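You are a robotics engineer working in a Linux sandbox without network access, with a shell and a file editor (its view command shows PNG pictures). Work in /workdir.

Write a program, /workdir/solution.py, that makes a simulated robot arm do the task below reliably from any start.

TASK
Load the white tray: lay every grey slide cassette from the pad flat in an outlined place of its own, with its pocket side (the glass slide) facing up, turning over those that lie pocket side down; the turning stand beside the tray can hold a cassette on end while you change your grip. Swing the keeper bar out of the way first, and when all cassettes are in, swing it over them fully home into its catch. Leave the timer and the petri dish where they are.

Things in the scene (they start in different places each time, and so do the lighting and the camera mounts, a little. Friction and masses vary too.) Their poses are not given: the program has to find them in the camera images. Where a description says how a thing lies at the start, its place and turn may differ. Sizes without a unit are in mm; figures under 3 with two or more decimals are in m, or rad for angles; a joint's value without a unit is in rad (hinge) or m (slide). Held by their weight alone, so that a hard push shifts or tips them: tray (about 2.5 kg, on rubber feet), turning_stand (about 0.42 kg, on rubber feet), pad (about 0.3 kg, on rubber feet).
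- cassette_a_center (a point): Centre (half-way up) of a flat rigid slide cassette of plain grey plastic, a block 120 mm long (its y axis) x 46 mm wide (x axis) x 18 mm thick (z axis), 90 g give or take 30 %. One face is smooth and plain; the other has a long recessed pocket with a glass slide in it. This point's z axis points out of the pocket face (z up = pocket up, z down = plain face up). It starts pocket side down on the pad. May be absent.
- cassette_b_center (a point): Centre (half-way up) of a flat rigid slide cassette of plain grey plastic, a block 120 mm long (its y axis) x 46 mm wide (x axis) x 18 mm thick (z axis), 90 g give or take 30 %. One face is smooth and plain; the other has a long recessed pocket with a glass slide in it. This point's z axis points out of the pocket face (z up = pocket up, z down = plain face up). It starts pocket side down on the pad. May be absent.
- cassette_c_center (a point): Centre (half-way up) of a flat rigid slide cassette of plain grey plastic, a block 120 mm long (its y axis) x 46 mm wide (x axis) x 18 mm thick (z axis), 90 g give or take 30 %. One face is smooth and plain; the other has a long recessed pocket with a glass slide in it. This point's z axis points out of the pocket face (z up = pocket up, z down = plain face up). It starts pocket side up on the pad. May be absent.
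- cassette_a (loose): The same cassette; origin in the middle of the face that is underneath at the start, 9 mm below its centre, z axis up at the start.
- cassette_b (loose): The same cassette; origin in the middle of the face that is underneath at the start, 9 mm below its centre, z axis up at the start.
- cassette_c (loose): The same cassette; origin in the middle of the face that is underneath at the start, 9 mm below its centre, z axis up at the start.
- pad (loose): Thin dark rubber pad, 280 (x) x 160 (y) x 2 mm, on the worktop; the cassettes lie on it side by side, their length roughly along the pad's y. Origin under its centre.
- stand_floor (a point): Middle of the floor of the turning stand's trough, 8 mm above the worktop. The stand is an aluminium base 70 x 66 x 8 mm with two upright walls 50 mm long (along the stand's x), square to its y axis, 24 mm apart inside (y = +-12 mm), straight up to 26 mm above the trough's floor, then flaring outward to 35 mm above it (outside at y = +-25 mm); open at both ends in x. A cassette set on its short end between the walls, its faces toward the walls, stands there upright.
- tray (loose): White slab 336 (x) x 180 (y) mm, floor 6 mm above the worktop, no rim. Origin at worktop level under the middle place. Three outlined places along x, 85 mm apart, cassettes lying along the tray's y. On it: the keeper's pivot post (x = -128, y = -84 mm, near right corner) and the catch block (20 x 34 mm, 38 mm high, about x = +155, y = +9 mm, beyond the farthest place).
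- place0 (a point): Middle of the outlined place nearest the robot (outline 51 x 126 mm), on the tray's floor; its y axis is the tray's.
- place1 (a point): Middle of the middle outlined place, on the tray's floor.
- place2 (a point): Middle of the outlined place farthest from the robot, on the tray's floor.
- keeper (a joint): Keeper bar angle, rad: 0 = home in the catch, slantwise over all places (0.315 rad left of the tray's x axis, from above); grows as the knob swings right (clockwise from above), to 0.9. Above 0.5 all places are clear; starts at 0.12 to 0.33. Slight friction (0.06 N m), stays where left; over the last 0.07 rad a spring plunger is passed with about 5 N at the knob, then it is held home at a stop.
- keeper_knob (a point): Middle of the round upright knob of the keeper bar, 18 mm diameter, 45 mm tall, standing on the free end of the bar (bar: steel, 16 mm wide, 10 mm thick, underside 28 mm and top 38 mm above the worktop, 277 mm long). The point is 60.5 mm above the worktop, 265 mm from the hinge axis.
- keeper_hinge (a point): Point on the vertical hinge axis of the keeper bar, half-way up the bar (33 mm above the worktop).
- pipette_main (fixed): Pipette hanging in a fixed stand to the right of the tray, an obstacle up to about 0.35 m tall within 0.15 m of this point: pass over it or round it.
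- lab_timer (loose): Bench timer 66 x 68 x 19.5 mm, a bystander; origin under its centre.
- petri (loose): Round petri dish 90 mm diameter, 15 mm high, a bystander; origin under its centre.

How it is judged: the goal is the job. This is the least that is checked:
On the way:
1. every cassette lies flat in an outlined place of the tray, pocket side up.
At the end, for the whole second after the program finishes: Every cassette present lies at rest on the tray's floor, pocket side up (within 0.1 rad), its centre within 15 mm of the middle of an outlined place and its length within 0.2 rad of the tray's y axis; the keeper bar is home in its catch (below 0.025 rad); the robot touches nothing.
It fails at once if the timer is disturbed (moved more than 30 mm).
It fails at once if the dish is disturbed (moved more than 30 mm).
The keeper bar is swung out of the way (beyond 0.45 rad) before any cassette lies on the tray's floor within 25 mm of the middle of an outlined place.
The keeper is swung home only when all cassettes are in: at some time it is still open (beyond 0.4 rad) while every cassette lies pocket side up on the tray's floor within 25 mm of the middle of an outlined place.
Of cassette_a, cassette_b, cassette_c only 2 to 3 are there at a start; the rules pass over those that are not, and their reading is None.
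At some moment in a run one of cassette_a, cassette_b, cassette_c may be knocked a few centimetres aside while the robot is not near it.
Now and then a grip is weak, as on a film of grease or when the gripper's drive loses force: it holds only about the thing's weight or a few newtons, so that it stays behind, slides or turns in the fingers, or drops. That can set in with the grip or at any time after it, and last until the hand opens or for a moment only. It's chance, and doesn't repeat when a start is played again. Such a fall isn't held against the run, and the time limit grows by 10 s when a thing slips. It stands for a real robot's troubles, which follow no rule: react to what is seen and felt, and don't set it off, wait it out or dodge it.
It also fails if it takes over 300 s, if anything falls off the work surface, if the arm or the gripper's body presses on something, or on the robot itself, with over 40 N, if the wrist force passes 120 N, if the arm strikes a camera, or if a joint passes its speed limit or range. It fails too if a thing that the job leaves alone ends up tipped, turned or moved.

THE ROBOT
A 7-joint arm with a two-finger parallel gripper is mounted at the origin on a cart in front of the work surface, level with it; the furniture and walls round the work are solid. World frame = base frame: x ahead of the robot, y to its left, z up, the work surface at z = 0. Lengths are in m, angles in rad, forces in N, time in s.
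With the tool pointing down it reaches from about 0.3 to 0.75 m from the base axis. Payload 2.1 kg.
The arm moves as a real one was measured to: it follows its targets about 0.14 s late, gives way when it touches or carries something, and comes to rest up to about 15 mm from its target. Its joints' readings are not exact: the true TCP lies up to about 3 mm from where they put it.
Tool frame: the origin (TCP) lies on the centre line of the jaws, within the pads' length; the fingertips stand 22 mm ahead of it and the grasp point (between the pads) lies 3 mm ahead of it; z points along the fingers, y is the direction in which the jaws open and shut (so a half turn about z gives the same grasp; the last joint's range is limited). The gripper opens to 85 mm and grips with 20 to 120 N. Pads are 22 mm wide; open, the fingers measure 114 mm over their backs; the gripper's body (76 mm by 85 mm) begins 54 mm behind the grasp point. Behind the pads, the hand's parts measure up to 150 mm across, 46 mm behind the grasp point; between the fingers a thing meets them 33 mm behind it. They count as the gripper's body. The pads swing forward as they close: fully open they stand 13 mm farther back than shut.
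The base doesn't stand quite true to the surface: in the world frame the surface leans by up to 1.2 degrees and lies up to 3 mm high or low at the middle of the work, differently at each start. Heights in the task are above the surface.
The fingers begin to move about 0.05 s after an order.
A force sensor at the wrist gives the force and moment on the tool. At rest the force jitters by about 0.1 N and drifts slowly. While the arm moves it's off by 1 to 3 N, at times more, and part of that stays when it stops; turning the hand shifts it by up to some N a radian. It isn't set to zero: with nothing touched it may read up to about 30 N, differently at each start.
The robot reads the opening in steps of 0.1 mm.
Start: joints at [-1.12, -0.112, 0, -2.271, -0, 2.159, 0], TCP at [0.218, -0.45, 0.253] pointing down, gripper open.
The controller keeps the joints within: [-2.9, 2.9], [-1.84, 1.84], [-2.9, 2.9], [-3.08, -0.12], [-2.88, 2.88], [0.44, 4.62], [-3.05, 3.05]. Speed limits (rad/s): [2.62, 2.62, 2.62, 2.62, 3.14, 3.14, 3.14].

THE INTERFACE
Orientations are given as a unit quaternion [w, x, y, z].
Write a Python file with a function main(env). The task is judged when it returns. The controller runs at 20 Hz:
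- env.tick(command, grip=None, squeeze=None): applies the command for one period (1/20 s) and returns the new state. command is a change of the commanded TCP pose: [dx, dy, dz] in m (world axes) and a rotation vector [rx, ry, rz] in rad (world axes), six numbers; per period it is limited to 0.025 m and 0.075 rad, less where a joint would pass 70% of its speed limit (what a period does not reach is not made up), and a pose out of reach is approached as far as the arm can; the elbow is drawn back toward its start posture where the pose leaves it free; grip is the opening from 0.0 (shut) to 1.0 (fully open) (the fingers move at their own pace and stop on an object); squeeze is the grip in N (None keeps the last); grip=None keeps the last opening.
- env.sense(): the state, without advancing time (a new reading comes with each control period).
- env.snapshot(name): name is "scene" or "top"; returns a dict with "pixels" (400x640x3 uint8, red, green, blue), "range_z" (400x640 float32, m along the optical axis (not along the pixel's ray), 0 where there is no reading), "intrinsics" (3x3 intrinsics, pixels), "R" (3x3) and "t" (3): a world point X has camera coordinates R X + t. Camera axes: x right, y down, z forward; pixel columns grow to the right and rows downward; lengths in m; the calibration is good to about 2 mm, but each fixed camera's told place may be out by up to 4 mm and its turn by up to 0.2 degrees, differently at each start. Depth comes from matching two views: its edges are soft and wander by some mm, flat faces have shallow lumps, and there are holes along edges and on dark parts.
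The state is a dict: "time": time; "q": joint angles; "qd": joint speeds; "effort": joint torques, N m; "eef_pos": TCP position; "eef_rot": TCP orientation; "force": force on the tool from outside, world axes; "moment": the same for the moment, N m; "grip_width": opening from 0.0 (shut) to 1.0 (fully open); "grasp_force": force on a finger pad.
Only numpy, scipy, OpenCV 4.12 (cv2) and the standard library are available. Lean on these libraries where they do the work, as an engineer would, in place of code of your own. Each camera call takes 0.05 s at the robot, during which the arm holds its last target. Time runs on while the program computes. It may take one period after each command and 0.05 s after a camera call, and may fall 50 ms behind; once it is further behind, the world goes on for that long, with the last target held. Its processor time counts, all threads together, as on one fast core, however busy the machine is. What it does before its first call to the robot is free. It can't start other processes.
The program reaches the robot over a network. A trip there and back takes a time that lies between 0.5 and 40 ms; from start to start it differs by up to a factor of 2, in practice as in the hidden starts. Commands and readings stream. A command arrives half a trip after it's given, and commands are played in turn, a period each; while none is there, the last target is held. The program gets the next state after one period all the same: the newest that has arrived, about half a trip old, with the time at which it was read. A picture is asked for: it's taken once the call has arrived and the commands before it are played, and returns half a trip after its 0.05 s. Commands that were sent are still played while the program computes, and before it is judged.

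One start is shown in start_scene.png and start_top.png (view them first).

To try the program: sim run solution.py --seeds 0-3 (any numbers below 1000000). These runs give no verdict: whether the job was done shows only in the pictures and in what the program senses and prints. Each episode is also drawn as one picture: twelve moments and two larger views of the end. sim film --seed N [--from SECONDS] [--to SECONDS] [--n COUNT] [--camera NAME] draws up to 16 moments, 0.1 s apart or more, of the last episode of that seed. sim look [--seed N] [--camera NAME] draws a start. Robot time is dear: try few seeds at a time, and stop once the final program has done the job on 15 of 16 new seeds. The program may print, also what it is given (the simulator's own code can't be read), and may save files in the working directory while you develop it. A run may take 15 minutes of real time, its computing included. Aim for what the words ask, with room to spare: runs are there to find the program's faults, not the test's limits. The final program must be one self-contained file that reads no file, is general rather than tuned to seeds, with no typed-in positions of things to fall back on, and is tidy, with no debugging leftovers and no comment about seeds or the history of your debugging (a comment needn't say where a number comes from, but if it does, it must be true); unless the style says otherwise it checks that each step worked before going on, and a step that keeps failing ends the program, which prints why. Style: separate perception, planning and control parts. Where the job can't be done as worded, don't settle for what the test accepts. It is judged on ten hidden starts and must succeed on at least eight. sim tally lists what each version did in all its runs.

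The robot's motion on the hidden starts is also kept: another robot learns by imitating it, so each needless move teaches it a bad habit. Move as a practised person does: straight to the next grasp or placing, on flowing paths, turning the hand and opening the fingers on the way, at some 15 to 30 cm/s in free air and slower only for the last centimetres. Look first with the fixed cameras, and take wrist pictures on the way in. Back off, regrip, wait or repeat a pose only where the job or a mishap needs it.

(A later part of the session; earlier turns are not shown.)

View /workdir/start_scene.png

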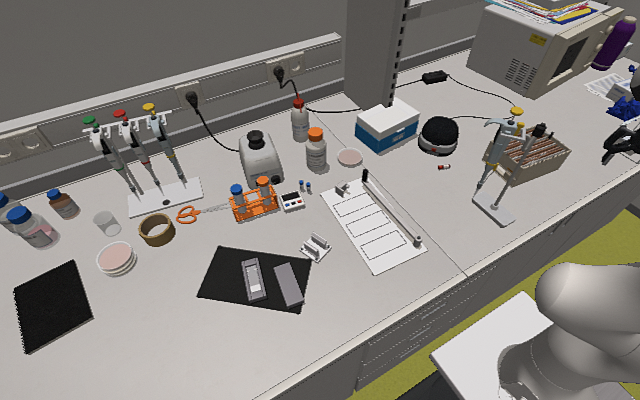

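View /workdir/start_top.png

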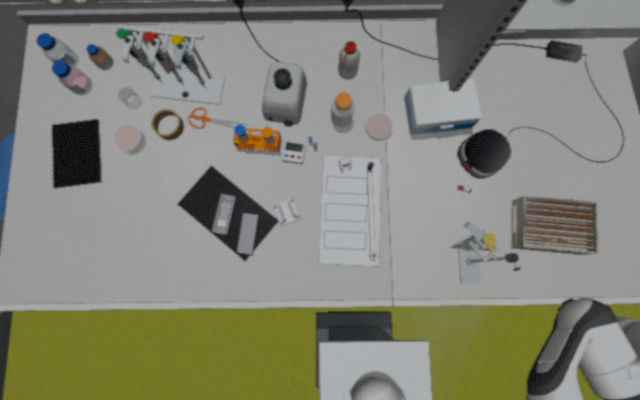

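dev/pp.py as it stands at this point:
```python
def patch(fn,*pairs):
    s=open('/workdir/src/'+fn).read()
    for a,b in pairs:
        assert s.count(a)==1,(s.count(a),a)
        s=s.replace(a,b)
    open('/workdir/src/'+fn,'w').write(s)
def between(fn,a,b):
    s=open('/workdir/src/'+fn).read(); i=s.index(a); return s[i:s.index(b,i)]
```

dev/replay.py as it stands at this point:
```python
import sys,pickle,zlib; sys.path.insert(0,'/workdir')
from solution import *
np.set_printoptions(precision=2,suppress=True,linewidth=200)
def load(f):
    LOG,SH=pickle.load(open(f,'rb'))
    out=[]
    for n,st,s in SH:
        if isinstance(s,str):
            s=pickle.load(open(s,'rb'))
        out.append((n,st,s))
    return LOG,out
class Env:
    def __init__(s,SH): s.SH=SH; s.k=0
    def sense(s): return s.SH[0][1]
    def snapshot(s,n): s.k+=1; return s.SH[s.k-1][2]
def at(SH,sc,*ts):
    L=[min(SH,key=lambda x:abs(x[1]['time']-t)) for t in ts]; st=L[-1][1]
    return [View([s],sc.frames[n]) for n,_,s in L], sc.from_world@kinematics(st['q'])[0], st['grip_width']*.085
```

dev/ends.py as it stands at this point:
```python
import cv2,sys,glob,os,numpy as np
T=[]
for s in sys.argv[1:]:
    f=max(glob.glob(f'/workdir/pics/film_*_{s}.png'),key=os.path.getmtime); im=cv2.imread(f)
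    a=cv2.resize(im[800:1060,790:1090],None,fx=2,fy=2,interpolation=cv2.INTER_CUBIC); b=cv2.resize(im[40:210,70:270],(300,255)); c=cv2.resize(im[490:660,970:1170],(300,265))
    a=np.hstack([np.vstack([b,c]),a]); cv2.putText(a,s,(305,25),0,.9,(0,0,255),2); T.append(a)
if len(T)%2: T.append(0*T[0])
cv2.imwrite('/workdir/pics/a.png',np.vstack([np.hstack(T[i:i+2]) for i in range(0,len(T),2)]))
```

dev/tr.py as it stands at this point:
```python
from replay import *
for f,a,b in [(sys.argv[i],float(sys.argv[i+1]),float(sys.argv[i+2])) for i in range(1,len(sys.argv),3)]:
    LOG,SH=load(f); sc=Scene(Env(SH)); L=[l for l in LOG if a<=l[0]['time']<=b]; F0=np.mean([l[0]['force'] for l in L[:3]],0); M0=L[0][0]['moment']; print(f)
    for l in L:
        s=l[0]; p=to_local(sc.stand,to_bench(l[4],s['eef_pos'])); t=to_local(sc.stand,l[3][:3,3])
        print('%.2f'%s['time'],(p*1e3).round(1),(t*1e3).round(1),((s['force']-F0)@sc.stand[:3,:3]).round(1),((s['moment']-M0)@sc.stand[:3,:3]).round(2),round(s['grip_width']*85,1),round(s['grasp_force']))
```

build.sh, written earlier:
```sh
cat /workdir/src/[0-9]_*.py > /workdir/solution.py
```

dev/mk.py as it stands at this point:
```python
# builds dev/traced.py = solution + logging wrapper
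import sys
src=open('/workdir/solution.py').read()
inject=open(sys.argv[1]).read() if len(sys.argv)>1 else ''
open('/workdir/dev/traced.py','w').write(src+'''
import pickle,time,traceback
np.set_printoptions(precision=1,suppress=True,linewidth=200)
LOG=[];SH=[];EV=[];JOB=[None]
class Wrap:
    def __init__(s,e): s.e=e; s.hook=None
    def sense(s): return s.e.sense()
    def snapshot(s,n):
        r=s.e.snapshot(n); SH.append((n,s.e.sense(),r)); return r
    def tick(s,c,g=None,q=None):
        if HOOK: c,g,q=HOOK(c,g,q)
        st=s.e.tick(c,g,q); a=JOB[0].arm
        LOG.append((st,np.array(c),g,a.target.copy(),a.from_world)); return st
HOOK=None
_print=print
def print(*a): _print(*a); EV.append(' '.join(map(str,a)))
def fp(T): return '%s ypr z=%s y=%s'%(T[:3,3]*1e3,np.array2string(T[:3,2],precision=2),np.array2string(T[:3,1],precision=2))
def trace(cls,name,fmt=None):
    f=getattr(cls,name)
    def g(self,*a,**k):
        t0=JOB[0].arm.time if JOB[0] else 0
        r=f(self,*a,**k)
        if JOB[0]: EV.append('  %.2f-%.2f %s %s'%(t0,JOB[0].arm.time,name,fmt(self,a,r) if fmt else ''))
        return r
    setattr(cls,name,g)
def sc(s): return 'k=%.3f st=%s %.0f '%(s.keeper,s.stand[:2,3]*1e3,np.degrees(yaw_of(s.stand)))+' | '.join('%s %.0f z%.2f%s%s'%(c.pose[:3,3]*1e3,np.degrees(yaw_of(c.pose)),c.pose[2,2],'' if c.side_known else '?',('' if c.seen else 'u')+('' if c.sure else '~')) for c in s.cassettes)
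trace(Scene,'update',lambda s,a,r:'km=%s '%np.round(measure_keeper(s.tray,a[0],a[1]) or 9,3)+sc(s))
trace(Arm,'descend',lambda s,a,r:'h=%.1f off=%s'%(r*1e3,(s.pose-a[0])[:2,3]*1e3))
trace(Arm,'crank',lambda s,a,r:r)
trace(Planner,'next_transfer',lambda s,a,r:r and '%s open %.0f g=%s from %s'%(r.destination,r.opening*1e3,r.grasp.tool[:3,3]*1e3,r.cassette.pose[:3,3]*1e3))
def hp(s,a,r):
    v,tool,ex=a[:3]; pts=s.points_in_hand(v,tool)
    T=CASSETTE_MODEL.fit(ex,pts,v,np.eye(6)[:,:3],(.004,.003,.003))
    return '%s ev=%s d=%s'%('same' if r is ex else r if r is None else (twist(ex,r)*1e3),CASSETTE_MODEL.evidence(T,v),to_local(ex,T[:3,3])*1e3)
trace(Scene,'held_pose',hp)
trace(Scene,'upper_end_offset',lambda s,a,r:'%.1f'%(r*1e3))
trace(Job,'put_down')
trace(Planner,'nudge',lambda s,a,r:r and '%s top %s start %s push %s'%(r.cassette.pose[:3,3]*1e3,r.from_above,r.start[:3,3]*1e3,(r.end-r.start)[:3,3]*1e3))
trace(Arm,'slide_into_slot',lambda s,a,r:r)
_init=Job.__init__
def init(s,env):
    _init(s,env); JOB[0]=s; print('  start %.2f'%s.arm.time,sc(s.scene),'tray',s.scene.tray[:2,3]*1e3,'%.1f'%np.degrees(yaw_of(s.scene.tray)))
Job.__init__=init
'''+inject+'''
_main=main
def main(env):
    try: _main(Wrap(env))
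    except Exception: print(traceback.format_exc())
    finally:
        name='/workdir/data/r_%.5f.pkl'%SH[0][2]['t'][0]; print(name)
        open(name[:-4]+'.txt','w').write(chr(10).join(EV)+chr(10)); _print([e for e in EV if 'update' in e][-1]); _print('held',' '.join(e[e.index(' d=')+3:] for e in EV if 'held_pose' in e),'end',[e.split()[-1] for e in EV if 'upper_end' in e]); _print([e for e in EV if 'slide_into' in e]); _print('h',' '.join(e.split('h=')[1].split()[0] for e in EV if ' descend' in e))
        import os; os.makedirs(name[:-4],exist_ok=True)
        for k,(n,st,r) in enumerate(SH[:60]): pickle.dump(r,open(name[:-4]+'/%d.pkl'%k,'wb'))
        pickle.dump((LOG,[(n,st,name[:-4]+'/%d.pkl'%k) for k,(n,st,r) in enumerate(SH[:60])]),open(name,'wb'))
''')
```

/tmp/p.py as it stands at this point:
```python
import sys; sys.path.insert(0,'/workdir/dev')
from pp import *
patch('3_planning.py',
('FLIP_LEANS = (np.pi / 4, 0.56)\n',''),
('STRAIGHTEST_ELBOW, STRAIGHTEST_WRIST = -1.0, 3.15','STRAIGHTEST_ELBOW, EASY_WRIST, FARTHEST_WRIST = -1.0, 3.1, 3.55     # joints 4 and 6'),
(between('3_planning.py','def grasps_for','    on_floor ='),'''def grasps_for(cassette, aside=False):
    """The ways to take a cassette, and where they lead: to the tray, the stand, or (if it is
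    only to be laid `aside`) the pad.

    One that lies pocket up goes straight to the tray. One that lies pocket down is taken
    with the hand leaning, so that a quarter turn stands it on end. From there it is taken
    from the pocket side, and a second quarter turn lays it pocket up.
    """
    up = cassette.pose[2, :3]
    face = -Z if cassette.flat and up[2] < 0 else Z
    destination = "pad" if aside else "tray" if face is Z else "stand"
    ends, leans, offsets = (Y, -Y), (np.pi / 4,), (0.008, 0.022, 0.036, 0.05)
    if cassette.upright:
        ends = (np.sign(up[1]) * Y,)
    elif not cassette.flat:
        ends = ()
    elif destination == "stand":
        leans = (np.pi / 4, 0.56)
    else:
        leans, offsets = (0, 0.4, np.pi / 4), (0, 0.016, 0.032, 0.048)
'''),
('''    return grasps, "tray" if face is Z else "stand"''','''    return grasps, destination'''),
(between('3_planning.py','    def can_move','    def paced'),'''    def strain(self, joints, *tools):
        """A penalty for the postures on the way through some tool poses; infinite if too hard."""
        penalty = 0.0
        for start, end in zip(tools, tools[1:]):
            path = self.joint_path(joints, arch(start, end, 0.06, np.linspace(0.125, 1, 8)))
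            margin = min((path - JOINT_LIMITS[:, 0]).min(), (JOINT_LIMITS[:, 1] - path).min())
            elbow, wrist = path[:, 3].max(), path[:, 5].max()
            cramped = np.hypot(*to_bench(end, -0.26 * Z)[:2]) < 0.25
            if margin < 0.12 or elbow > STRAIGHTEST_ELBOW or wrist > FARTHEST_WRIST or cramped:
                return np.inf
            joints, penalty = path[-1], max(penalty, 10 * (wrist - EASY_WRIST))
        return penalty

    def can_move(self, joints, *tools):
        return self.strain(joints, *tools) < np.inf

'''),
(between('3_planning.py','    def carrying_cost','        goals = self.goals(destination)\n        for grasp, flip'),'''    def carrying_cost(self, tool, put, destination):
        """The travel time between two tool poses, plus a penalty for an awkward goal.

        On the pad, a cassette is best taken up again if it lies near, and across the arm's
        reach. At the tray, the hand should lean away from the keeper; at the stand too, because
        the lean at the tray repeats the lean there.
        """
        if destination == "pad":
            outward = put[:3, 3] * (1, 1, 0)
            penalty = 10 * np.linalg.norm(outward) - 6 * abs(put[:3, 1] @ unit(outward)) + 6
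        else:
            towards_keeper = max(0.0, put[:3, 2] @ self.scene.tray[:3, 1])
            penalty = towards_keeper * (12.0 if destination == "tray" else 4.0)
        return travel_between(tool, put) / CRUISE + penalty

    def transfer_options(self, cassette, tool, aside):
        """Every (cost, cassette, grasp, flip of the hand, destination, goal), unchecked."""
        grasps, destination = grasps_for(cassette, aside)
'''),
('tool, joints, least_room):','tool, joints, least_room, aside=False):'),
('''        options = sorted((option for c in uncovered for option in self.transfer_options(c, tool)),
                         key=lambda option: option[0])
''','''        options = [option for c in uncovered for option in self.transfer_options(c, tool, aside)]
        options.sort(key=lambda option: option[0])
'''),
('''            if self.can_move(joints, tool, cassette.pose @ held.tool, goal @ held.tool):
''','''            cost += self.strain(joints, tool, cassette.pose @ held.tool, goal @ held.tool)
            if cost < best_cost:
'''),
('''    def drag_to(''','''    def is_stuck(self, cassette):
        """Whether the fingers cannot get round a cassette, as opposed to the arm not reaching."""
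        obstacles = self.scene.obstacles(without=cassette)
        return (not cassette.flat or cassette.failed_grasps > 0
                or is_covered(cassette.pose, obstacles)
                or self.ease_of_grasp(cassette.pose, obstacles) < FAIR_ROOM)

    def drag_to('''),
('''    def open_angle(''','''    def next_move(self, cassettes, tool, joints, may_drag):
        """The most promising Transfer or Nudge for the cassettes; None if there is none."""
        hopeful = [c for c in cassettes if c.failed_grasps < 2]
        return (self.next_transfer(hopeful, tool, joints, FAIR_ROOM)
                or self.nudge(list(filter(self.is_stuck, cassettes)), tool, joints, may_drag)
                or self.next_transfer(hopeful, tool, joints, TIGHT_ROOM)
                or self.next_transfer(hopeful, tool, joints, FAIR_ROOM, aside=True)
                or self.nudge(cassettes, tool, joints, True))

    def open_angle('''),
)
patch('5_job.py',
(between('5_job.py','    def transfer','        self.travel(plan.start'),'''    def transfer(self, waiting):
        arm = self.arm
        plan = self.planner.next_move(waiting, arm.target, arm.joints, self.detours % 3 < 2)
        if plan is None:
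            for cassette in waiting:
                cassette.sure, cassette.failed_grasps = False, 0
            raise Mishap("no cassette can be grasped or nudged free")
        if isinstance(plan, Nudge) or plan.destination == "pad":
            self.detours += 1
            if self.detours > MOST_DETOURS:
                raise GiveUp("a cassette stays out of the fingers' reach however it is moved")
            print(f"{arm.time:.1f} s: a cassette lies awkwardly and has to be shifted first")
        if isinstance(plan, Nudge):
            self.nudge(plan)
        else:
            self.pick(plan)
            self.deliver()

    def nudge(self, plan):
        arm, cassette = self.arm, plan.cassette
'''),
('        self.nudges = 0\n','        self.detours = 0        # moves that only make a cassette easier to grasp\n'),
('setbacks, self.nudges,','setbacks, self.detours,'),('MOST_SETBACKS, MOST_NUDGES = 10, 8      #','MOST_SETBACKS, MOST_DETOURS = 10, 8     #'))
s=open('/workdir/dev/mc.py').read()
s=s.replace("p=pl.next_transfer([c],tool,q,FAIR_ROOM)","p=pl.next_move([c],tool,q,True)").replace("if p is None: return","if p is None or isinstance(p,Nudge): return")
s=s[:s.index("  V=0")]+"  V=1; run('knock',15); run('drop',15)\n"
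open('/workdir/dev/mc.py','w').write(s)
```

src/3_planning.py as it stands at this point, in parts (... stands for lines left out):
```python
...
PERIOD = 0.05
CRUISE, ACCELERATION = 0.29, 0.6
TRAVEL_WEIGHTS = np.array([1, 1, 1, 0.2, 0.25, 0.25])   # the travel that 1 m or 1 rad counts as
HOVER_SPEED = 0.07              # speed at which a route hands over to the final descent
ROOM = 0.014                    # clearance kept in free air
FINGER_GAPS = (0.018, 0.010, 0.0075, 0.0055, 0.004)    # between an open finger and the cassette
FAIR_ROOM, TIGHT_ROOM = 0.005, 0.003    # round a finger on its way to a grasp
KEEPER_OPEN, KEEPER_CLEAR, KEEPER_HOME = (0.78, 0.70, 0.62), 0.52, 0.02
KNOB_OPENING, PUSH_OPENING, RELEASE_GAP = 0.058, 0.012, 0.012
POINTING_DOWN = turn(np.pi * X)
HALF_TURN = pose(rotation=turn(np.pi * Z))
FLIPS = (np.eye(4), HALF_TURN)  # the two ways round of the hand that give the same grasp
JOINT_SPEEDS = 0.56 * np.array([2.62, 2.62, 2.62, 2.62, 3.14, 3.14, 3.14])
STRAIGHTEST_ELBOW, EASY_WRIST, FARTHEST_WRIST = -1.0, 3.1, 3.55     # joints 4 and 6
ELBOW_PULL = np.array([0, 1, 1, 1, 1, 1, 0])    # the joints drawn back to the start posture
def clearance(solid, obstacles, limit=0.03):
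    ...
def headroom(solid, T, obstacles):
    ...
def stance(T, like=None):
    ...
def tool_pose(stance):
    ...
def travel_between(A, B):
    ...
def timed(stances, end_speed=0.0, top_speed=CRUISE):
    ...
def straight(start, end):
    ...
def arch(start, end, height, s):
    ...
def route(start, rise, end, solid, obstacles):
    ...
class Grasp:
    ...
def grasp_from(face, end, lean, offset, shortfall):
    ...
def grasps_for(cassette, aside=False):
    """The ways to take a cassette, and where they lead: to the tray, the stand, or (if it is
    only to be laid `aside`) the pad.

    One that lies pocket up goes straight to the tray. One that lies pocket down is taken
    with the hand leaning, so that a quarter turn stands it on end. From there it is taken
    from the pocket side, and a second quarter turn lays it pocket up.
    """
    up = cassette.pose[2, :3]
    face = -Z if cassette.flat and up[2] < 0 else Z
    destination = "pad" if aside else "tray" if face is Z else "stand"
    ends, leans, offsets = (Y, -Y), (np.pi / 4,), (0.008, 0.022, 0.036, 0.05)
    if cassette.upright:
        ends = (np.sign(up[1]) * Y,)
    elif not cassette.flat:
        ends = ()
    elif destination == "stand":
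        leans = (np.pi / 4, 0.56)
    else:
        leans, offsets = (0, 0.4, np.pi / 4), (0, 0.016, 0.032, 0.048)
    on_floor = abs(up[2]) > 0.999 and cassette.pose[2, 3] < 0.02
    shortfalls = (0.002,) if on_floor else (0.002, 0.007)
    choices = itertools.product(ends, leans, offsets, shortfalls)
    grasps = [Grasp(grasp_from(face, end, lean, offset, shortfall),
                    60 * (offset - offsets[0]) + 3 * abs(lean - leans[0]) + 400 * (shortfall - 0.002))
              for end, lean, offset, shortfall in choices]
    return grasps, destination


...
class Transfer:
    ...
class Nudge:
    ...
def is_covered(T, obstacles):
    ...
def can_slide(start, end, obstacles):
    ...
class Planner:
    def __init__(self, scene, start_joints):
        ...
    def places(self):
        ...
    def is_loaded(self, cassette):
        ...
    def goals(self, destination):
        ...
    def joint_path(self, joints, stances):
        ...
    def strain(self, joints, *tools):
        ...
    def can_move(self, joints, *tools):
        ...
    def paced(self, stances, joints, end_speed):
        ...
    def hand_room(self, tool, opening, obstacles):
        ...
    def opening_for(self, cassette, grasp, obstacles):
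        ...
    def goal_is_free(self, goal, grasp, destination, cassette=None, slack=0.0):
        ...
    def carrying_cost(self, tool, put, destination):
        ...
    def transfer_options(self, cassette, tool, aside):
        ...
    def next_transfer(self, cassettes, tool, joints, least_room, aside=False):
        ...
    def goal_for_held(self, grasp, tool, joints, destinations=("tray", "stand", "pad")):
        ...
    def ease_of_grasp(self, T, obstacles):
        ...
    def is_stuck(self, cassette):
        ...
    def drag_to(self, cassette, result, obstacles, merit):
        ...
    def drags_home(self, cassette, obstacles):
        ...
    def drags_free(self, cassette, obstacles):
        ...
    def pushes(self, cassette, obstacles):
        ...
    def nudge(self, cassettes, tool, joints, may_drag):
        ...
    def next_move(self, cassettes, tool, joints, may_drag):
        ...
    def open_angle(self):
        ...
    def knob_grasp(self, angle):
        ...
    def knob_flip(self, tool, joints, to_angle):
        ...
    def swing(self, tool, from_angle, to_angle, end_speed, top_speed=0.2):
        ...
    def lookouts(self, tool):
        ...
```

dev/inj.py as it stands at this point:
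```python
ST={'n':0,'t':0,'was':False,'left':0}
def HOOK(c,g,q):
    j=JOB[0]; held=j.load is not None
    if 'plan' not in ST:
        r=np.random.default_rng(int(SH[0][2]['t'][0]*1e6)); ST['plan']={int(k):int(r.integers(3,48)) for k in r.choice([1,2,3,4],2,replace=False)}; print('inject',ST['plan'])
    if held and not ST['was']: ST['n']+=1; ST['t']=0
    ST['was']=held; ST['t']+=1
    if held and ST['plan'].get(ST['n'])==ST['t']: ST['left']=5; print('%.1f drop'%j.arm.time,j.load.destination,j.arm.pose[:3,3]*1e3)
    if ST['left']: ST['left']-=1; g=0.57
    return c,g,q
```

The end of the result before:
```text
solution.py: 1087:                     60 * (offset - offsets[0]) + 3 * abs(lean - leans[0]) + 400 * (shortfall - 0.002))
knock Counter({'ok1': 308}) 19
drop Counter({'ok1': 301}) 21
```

```bash
cd /workdir && export OMP_NUM_THREADS=1 OPENBLAS_NUM_THREADS=1 && cat > /tmp/p.py <<'E'
import sys; sys.path.insert(0,'/workdir/dev')
from pp import *
patch('3_planning.py',('''                    60 * (offset - offsets[0]) + 3 * abs(lean - leans[0]) + 400 * (shortfall - 0.002))''','''                    60 * (offset - offsets[0]) + 3 * abs(lean - leans[0])
                    + 400 * (shortfall - shortfalls[0]))'''))
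E
python3 /tmp/p.py && sh dev/build.sh && python3 dev/mk.py && sim run dev/traced.py --seeds 200 | tee /tmp/o.txt; cat > dev/inj4.py <<'E'
EASY_WRIST=3.6
_g=grasps_for
def grasps_for(c,aside=False):
    g,d=_g(c,aside)
    return ([x for x in g if abs(abs(x.tool[2,2])-.7071)<.01] if d=='stand' else g),d
_n=Planner.next_move; N=[0]
def nm(s,cs,t,j,m):
    N[0]+=1
    if N[0]==1: return s.next_transfer([min(cs,key=lambda c:c.pose[1,3])],t,j,FAIR_ROOM,aside=True)
    return _n(s,cs,t,j,m)
Planner.next_move=nm
E
python3 dev/mk.py dev/inj4.py && sim run dev/traced.py --seeds 203 | tee -a /tmp/o.txt; for f in $(grep -o 'data/r_[0-9.]*[0-9]' /tmp/o.txt); do grep "next_tr\| s: \|nudge" $f.txt; python3 - $f.pkl <<'E'
import sys; sys.path.insert(0,'dev')
from replay import *
LOG,_=pickle.load(open(sys.argv[1],'rb')); q=np.array([l[0]['q'] for l in LOG]); print(q.min(0),q.max(0))
P=np.array([to_bench(l[4],l[0]['eef_pos']) for l in LOG]); T=np.array([l[3][:3,3] for l in LOG]); e=np.linalg.norm(P[3:]-T[:-3],axis=1)*1e3
print('err max by 3 s',[int(e[i:i+60].max()) for i in range(0,len(e),60)]); print('q6',[round(q[i:i+60,5].max(),1).item() for i in range(0,len(e),60)])
E
done
```

```text
seed 200: ran (55.42 s, 1.34 s of it while the program computed)
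  peaks (forces smoothed over 0.04 s; joint_speed as a share of its limit): {'wrist_N': 10.47, 'joint_speed': 0.56}
  printed:
      start 0.62 k=0.300 st=[516.4 280.8] 50 [468.9 541.5  11. ] -73 z-1.00 | [411.2 375.6  11. ] 102 z1.00 | [439.5 455.4  11. ] -69 z-1.00 tray [522.5  30.9] 0.6
    Done: every cassette is in the tray and the keeper is home.
    /workdir/data/r_0.45683.pkl
      53.99-53.99 update km=-0.001 k=-0.001 st=[516.4 280.8] 50 [435.1  25.5  15. ] -178 z1.00 | [523.6  24.8  15. ] -179 z1.00 | [604.7  24.3  15. ] 1 z1.00
    held [ 4.1  5.7 -1.5] [ 2.3 -2.5  4.8] [-0.5  1.6  2.4] [-2.7 -1.6  4.3] [-2.2 -1.7  1.6] end ['0.9', '6.2']
    []
    h 1.0 1.5 -1.6 0.5 -5.9 1.2 -4.9 1.1 -1.5 1.3 -6.2 1.4
seed 200 drawn, picture: /workdir/pics/film_53_200.png
1 run
seed 203: ran (61.73 s, 1.37 s of it while the program computed)
  peaks (forces smoothed over 0.04 s; joint_speed as a share of its limit): {'wrist_N': 10.15, 'joint_speed': 0.57}
  printed:
      start 0.54 k=0.225 st=[451.6 230.9] 40 [474.  516.1  11. ] -69 z-1.00 | [436.5 428.7  11. ] 107 z1.00 | [435.2 339.2  11. ] -74 z-1.00 tray [537.4  64.6] -2.9
    7.4 s: a cassette lies awkwardly and has to be shifted first
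    Done: every cassette is in the tray and the keeper is home.
    /workdir/data/r_0.44698.pkl
      60.24-60.24 update km=-0.002 k=-0.002 st=[451.6 230.9] 40 [455.8  62.1  15. ] -3 z1.00 | [539.8  59.2  15. ] 178 z1.00 | [619.7  59.9  15. ] -3 z1.00
    held [ 2.7 -1.2 -0.4] [-1.4  0.9  4. ] [ 1.7  1.4 -0.7] [-3.3  8.3 -1.1] [2.3 1.9 2.8] [ 0.3  1.6 -0.9] end ['2.5', '1.5']
    []
    h 1.1 0.7 -0.8 0.5 -3.6 1.4 -1.1 0.5 -1.3 1.1 -4.8 0.7 -1.4 1.1
seed 203 drawn, picture: /workdir/pics/film_54_203.png
1 run
  7.20-7.20 next_transfer tray open 66 g=[ 0.  32.  12.4] from [411.2 375.6  11. ]
  14.75-14.75 next_transfer stand open 57 g=[  0.  -12.4 -15.3] from [439.5 455.4  11. ]
  22.59-22.59 next_transfer tray open 82 g=[  0.  -13.9  14.5] from [516.  281.3  68. ]
  30.10-30.10 next_transfer stand open 66 g=[  0.   13.9 -14.5] from [468.9 541.5  11. ]
  38.73-38.73 next_transfer tray open 82 g=[ 0.  13.9 14.5] from [515.2 282.3  68. ]
[-1.12 -0.26 -0.41 -2.64 -1.76  1.57 -2.45] [ 1.19  1.07  0.34 -1.02  0.56  2.84  2.53]
err max by 3 s [5, 4, 8, 7, 8, 9, 5, 10, 10, 7, 7, 7, 10, 6, 10, 5, 11, 6]
q6 [2.2, 2.4, 2.6, 2.7, 2.8, 2.3, 2.2, 2.5, 2.1, 2.4, 2.8, 2.8, 2.5, 1.9, 2.2, 2.4, 2.4, 2.4]
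  7.36-7.36 next_transfer pad open 66 g=[  0.    0.  -12.4] from [435.2 339.2  11. ]
7.4 s: a cassette lies awkwardly and has to be shifted first
  13.26-13.26 next_transfer stand open 66 g=[  0.   13.9 -14.5] from [431.8 332.6  11. ]
  23.34-23.34 next_transfer tray open 82 g=[ 0.  13.9 14.5] from [451.8 231.2  68. ]
  29.93-29.93 next_transfer tray open 66 g=[ 0.   0.  12.4] from [383.5 420.8  11. ]
  37.29-37.29 next_transfer stand open 66 g=[  0.   13.9 -14.5] from [474.  516.1  11. ]
  45.38-45.38 next_transfer tray open 82 g=[ 0.  13.9 14.5] from [452.2 231.7  68. ]
[-1.12 -0.34 -1.22 -2.58 -1.62  1.59 -2.6 ] [ 2.03  0.96  0.36 -1.6   0.8   3.45  2.66]
err max by 3 s [5, 4, 8, 7, 9, 6, 7, 9, 6, 10, 7, 6, 10, 8, 8, 11, 9, 4, 11, 6]
q6 [2.2, 2.4, 2.5, 2.7, 2.8, 2.6, 2.3, 2.3, 2.1, 2.2, 2.6, 2.7, 3.4, 3.4, 2.5, 2.1, 2.1, 2.4, 2.4, 2.4]
```

```bash
cd /workdir && sed -i 's/r.integers(3,48)/r.integers(25,62)/' dev/inj.py && python3 dev/mk.py dev/inj.py && sim run dev/traced.py --seeds 16-19 | tee /tmp/o.txt | grep -v "^    h\|held\|peaks" ; python3 dev/ends.py 16 17 18 19
```

View /workdir/pics/a.png

```text
seed 16: ran (81.51 s, 1.45 s of it while the program computed)
  printed:
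      start 0.57 k=0.168 st=[491.  222.1] 31 [433.9 462.8  11. ] -76 z-1.00 | [402.6 386.4  11. ] 105 z1.00 | [386.2 295.5  11. ] -77 z-1.00 tray [531.9  60.1] -4.9
    inject {2: 59, 1: 59}
    13.9 drop stand [484.6 234.3 105. ]
    17.5 s: the cassette met something above the stand
    23.4 s: the cassette met something above the stand
    29.3 s: the cassette met something above the stand
    42.9 drop stand [482.6 232.6 107.4]
    Done: every cassette is in the tray and the keeper is home.
    /workdir/data/r_0.44543.pkl
      80.08-80.08 update km=-0.02 k=-0.020 st=[491.  222.1] 31 [532.9  58.3  15. ] 175 z1.00 | [446.4  67.   15. ] 175 z1.00 | [613.4  51.5  15. ] 175 z1.00
    ['  14.23-17.23 slide_into_slot False', '  18.89-19.44 slide_into_slot True', '  19.99-22.99 slide_into_slot False', '  24.74-25.39 slide_into_slot True', '  26.04-29.04 slide_into_slot False', '  43.08-43.18 slide_into_slot True', '  43.28-44.18 slide_into_slot True']
seed 17: ran (73.92 s, 1.55 s of it while the program computed)
  printed:
      start 0.66 k=0.121 st=[447.7 246.6] 51 [437.6 508.8  11. ] -86 z-1.00 | [416.2 425.4  11. ] -86 z-1.00 | [378.2 335.2  11. ] 88 z1.00 tray [528.4  10.8] -4.8
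    inject {3: 38, 1: 31}
    13.9 drop tray [417.5 154.2  95.8]
    14.5 s: the fingers lost their hold
    24.0 s: the fingers lost their hold
    46.4 s: the fingers lost their hold
    Done: every cassette is in the tray and the keeper is home.
    /workdir/data/r_0.46992.pkl
      72.50-72.50 update km=-0.003 k=-0.003 st=[447.7 246.6] 51 [442.7  18.   15. ] 175 z1.00 | [528.6   9.8  15. ] 175 z1.00 | [610.5   3.2  15. ] -5 z1.00
    []
seed 18: ran (70.26 s, 3.32 s of it while the program computed)
  printed:
      start 0.55 k=0.277 st=[451.2 253.9] 37 [369.7 352.8  11. ] -83 z-1.00 | [435.  522.7  11. ] 103 z1.00 | [403.7 433.6  11. ] -76 z-1.00 tray [525.1  62.5] 3.8
    inject {1: 41, 4: 39}
    13.6 drop tray [438.3 186.4  85. ]
    14.2 s: the fingers lost their hold
    19.5 s: a cassette lies awkwardly and has to be shifted first
    38.7 drop tray [502.3 125.  145.1]
    39.3 s: the fingers lost their hold
    60.0 s: the cassette has shifted in the fingers
    Done: every cassette is in the tray and the keeper is home.
    /workdir/data/r_0.47262.pkl
      68.86-68.86 update km=-0.017 k=-0.017 st=[451.2 253.9] 37 [441.3  56.9  15. ] -176 z1.00 | [524.   61.3  15. ] 4 z1.00 | [608.4  66.1  15. ] -176 z1.00
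    []
seed 19: ran (59.79 s, 1.32 s of it while the program computed)
  printed:
      start 0.62 k=0.315 st=[560.1 291.9] 48 [377.5 336.7  11. ] -101 z-1.00 | [430.  410.7  11. ] 80 z1.00 | [493.7 476.9  11. ] -101 z-1.00 tray [530.6  63.9] -1.5
    inject {2: 43, 3: 39}
    20.0 drop tray [536.7 116.6 128.5]
    20.6 s: the fingers lost their hold
    Done: every cassette is in the tray and the keeper is home.
    /workdir/data/r_0.45098.pkl
      58.35-58.35 update km=-0.006 k=-0.006 st=[560.1 291.9] 48 [528.2  64.1  15. ] 178 z1.00 | [446.2  66.2  15. ] -2 z1.00 | [611.6  66.   15. ] -2 z1.00
    []
seed 16 drawn, picture: /workdir/pics/film_58_16.png
seed 17 drawn, picture: /workdir/pics/film_58_17.png
seed 18 drawn, picture: /workdir/pics/film_58_18.png
seed 19 drawn, picture: /workdir/pics/film_58_19.png
4 run
```

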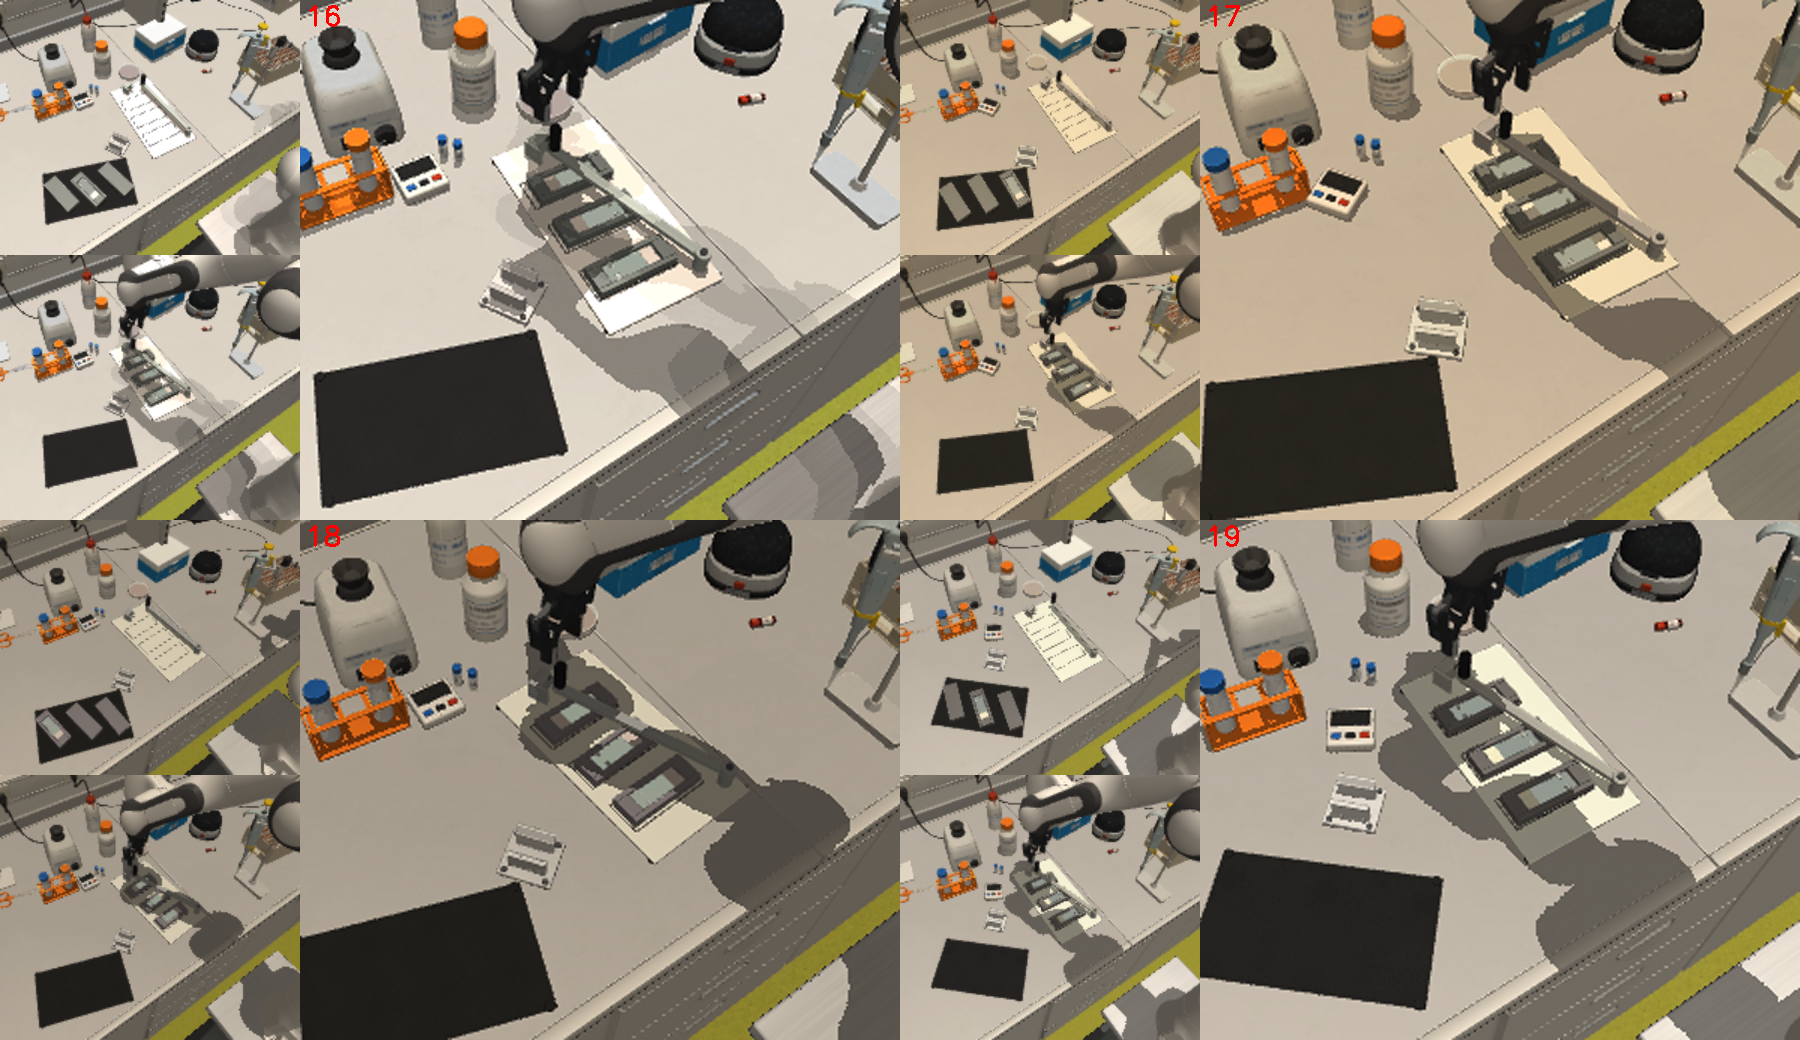

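```bash
cd /workdir && export OMP_NUM_THREADS=1 OPENBLAS_NUM_THREADS=1 && sed -n '12,62p' data/r_0.46992.txt | cut -c1-190; echo; grep -A8 -B5 "^60.0" data/r_0.47262.txt | cut -c1-190; echo; grep -B6 -A6 "^19.5" data/r_0.47262.txt | cut -c1-190;  python3 dev/tr.py data/r_0.46992.pkl 22.8 24.1 data/r_0.46992.pkl 45.2 46.5 | awk '{print $1,$(NF-1),$NF}' | tr '\n' ';'
```

```text
  14.73-14.73 next_transfer tray open 66 g=[ 0.   0.  12.4] from [423.7 121.8   9. ]
  15.93-15.93 update km=9 k=0.764 st=[447.7 246.6] 51 [437.6 508.8  11. ] -86 z-1.00 | [416.2 425.4  11. ] -86 z-1.00 | [423.7 121.8   9. ] 138 z1.00
  15.93-16.82 descend h=1.2 off=[0.4 0. ]
  18.43-18.43 held_pose same ev=(156, 0) d=[ 2.6 -3.8 -0.4]
  18.43-18.43 update km=9 k=0.764 st=[447.7 246.6] 51 [437.6 508.8  11. ] -86 z-1.00 | [416.2 425.4  11. ] -86 z-1.00
  18.43-19.43 descend h=-1.2 off=[-0.9  0.1]
  19.57-19.57 update km=9 k=0.764 st=[447.7 246.6] 51 [437.6 508.8  11. ] -86 z-1.00 | [416.2 425.4  11. ] -86 z-1.00 | [442.7  18.   15. ] 175 z1.00
  19.57-19.57 next_transfer stand open 66 g=[  0.  -13.9 -14.5] from [416.2 425.4  11. ]
  22.27-22.27 update km=9 k=0.764 st=[447.7 246.6] 51 [437.6 508.8  11. ] -86 z-1.00 | [416.2 425.4  11. ] -86 z-1.00 | [442.7  18.   15. ] 175 z1.00
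  22.27-22.92 descend h=1.3 off=[-2.2 -0.1]
24.0 s: the fingers lost their hold
  24.27-24.27 update km=0.752 k=0.764 st=[447.7 246.6] 51 [437.6 508.8  11. ] -86 z-1.00 | [442.7  18.   15. ] 175 z1.00 | [431.5 422.   11. ] 93 z1.00?
  26.98-26.98 update km=0.765 k=0.764 st=[447.7 246.6] 51 [437.6 508.8  11. ] -86 z-1.00 | [442.7  18.   15. ] 175 z1.00 | [431.5 422.   11. ] -87 z-1.00
  26.98-26.98 next_transfer stand open 66 g=[  0.  -13.9 -14.5] from [431.5 422.   11. ]
  29.69-29.69 update km=9 k=0.764 st=[447.7 246.6] 51 [437.6 508.8  11. ] -86 z-1.00 | [442.7  18.   15. ] 175 z1.00 | [431.5 422.   11. ] -87 z-1.00
  29.69-30.44 descend h=0.6 off=[-1.7 -0.1]
  32.94-32.94 held_pose same ev=(14, 0) d=[ 0.7  0.1 -4.6]
  32.94-32.94 update km=0.755 k=0.764 st=[447.7 246.6] 51 [437.6 508.8  11. ] -86 z-1.00 | [442.7  18.   15. ] 175 z1.00
  32.94-32.94 upper_end_offset -4.1
  32.94-34.34 descend h=0.3 off=[1.1 0.3]
  34.44-34.44 next_transfer tray open 82 g=[  0.  -13.9  14.5] from [450.4 245.7  68. ]
  36.60-36.60 update km=0.75 k=0.764 st=[447.7 246.6] 51 [437.6 508.8  11. ] -86 z-1.00 | [442.7  18.   15. ] 175 z1.00 | [450.4 245.7  68. ] -129 z-0.00
  36.60-37.35 descend h=0.6 off=[-1.   1.7]
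  40.35-40.35 held_pose same ev=(142, 1) d=[ 0.2 -2.  -2.4]
  40.35-40.35 update km=0.765 k=0.764 st=[447.7 246.6] 51 [437.6 508.8  11. ] -86 z-1.00 | [442.7  18.   15. ] 175 z1.00
  40.35-41.20 descend h=0.0 off=[ 0.2 -0.9]
  41.35-41.35 update km=9 k=0.764 st=[447.7 246.6] 51 [437.6 508.8  11. ] -86 z-1.00 | [442.7  18.   15. ] 175 z1.00 | [528.6   9.8  15. ] 175 z1.00u
  41.35-41.35 next_transfer stand open 66 g=[  0.   13.9 -14.5] from [437.6 508.8  11. ]
  44.61-44.61 update km=0.765 k=0.764 st=[447.7 246.6] 51 [437.6 508.8  11. ] -86 z-1.00 | [442.7  18.   15. ] 175 z1.00 | [528.6   9.8  15. ] 175 z1.00
  44.61-45.36 descend h=0.5 off=[-0.3 -1.2]
46.4 s: the fingers lost their hold
  46.62-46.62 update km=0.754 k=0.764 st=[447.7 246.6] 51 [442.7  18.   15. ] 175 z1.00 | [528.6   9.8  15. ] 175 z1.00
  49.66-49.66 update km=0.758 k=0.764 st=[447.7 246.6] 51 [442.7  18.   15. ] 175 z1.00 | [528.6   9.8  15. ] 175 z1.00 | [365.5 517.9  11. ] -83 z-1.00
  49.66-49.66 next_transfer stand open 66 g=[  0.   13.9 -14.5] from [365.5 517.9  11. ]
  52.67-52.67 update km=0.757 k=0.764 st=[447.7 246.6] 51 [442.7  18.   15. ] 175 z1.00 | [528.6   9.8  15. ] 175 z1.00 | [365.5 517.9  11. ] -83 z-1.00
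  52.67-53.32 descend h=1.4 off=[-0.2 -1.4]
  56.32-56.32 held_pose same ev=(10, 0) d=[-1.7  2.  -0.2]
  56.32-56.32 update km=0.757 k=0.764 st=[447.7 246.6] 51 [442.7  18.   15. ] 175 z1.00 | [528.6   9.8  15. ] 175 z1.00
  56.32-56.32 upper_end_offset -0.5
  56.32-57.72 descend h=-1.6 off=[-0.  -0.2]
  57.82-57.82 next_transfer tray open 82 g=[ 0.  13.9 14.5] from [447.9 246.3  68. ]
  59.98-59.98 update km=0.753 k=0.764 st=[447.7 246.6] 51 [442.7  18.   15. ] 175 z1.00 | [528.6   9.8  15. ] 175 z1.00 | [447.9 246.3  68. ] 51 z0.00
  59.98-60.73 descend h=0.8 off=[-1.1  1.8]
  63.77-63.77 held_pose same ev=(128, 1) d=[-3.4  2.3 -3.5]
  63.77-63.77 update km=0.757 k=0.764 st=[447.7 246.6] 51 [442.7  18.   15. ] 175 z1.00 | [528.6   9.8  15. ] 175 z1.00
  63.77-64.62 descend h=-0.9 off=[ 0.4 -0.8]
  64.78-64.78 update km=9 k=0.764 st=[447.7 246.6] 51 [442.7  18.   15. ] 175 z1.00 | [528.6   9.8  15. ] 175 z1.00 | [610.5   3.2  15. ] -5 z1.00u
  67.34-68.29 descend h=1.0 off=[-1.4  1.8]
  68.39-68.39 update km=0.75 k=0.764 st=[447.7 246.6] 51 [442.7  18.   15. ] 175 z1.00 | [528.6   9.8  15. ] 175 z1.00 | [610.5   3.2  15. ] -5 z1.00
  68.79-70.29 crank False
  70.29-71.44 crank False

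  54.14-54.14 next_transfer tray open 82 g=[  0.  -13.9  14.5] from [454.6 252.1  68. ]
  56.31-56.31 update km=0.794 k=0.766 st=[451.2 253.9] 37 [441.3  56.9  15. ] -176 z1.00 | [524.   61.3  15. ] 4 z1.00 | [454.6 252.1  68. ] -143 z-0.00
  56.31-57.01 descend h=1.4 off=[-0.8  1.1]
  59.97-59.97 held_pose [-0.2  1.1 -8.2 80.7  5.8 -1.6] ev=(72, 14) d=[ 3.8 -5.7 -3.6]
  59.97-59.97 update km=0.769 k=0.766 st=[451.2 253.9] 37 [441.3  56.9  15. ] -176 z1.00 | [524.   61.3  15. ] 4 z1.00
60.0 s: the cassette has shifted in the fingers
  60.08-60.08 held_pose same ev=(119, 0) d=[ 1.2  0.3 -3.2]
  60.08-60.08 update km=0.771 k=0.766 st=[451.2 253.9] 37 [441.3  56.9  15. ] -176 z1.00 | [524.   61.3  15. ] 4 z1.00
  60.61-60.61 held_pose same ev=(140, 0) d=[ 3.8  0.5 -0.9]
  60.61-60.61 update km=0.769 k=0.766 st=[451.2 253.9] 37 [441.3  56.9  15. ] -176 z1.00 | [524.   61.3  15. ] 4 z1.00
  60.61-61.46 descend h=2.2 off=[ 1.4 -1.8]
  61.62-61.62 update km=9 k=0.766 st=[451.2 253.9] 37 [441.3  56.9  15. ] -176 z1.00 | [524.   61.3  15. ] 4 z1.00 | [608.4  66.1  15. ] -176 z1.00u
  63.67-64.58 descend h=1.2 off=[0.1 0.7]
  64.69-64.69 update km=0.766 k=0.766 st=[451.2 253.9] 37 [441.3  56.9  15. ] -176 z1.00 | [524.   61.3  15. ] 4 z1.00 | [608.4  66.1  15. ] -176 z1.00

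  18.18-18.18 held_pose same ev=(154, 1) d=[ 0.5 -0.1 -1.2]
  18.18-18.18 update km=9 k=0.766 st=[451.2 253.9] 37 [369.7 352.8  11. ] -83 z-1.00 | [377.9 399.   11. ] -84 z-1.00
  18.18-19.32 descend h=-2.3 off=[1.  0.1]
  19.48-19.48 update km=9 k=0.766 st=[451.2 253.9] 37 [369.7 352.8  11. ] -83 z-1.00 | [377.9 399.   11. ] -84 z-1.00 | [441.3  56.9  15. ] -176 z1.00
  19.48-19.48 next_transfer None
  19.48-19.48 nudge [377.9 399.   11. ] top False start [297.4 390.6  29.9] push [79.6  8.4  0. ]
19.5 s: a cassette lies awkwardly and has to be shifted first
  23.66-24.31 descend h=1.0 off=[ 0.2 -0.8]
  25.92-25.92 update km=0.768 k=0.766 st=[451.2 253.9] 37 [369.7 352.8  11. ] -83 z-1.00 | [447.5 406.3  11. ] -84 z-1.00u | [441.3  56.9  15. ] -176 z1.00
  25.92-25.92 next_transfer stand open 66 g=[  0.   13.9 -14.5] from [369.7 352.8  11. ]
  27.99-27.99 update km=0.777 k=0.766 st=[451.2 253.9] 37 [369.7 352.8  11. ] -83 z-1.00 | [447.5 406.3  11. ] -84 z-1.00 | [441.3  56.9  15. ] -176 z1.00
  27.99-28.94 descend h=0.8 off=[-1.3 -1. ]
  31.96-31.96 held_pose same ev=(10, 7) d=[-2.4 -2.6 -5.3]
data/r_0.46992.pkl data/r_0.46992.pkl data/r_0.46992.pkl;22.82 66.0 0;22.87 66.0 0;22.92 66.0 0;22.97 66.0 0;23.02 60.3 0;23.07 53.0 0;23.12 45.6 14;23.17 44.1 83;23.22 44.1 83;23.27 44.1 83;23.32 44.0 82;23.37 44.0 82;23.42 45.4 19;23.47 45.5 15;23.52 45.5 15;23.57 45.5 14;23.62 45.5 13;23.67 45.5 12;23.72 45.5 10;23.77 44.6 5;23.82 36.9 0;23.87 28.9 0;23.92 21.0 0;23.97 12.9 0;24.02 5.0 0;24.07 0.2 0;data/r_0.46992.pkl data/r_0.46992.pkl data/r_0.46992.pkl;45.21 66.0 0;45.26 66.0 0;45.31 66.0 0;45.36 66.0 0;45.41 66.0 0;45.46 60.3 0;45.51 53.0 0;45.56 45.6 14;45.61 43.9 81;45.66 43.9 81;45.71 43.9 81;45.76 43.8 82;45.81 44.8 41;45.86 45.4 19;45.91 45.4 16;45.96 45.4 15;46.01 45.4 14;46.06 45.4 12;46.11 45.4 8;46.16 40.6 0;46.21 32.8 0;46.26 24.8 0;46.31 16.9 0;46.36 8.9 0;46.41 1.2 0;46.46 0.0 0;
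```

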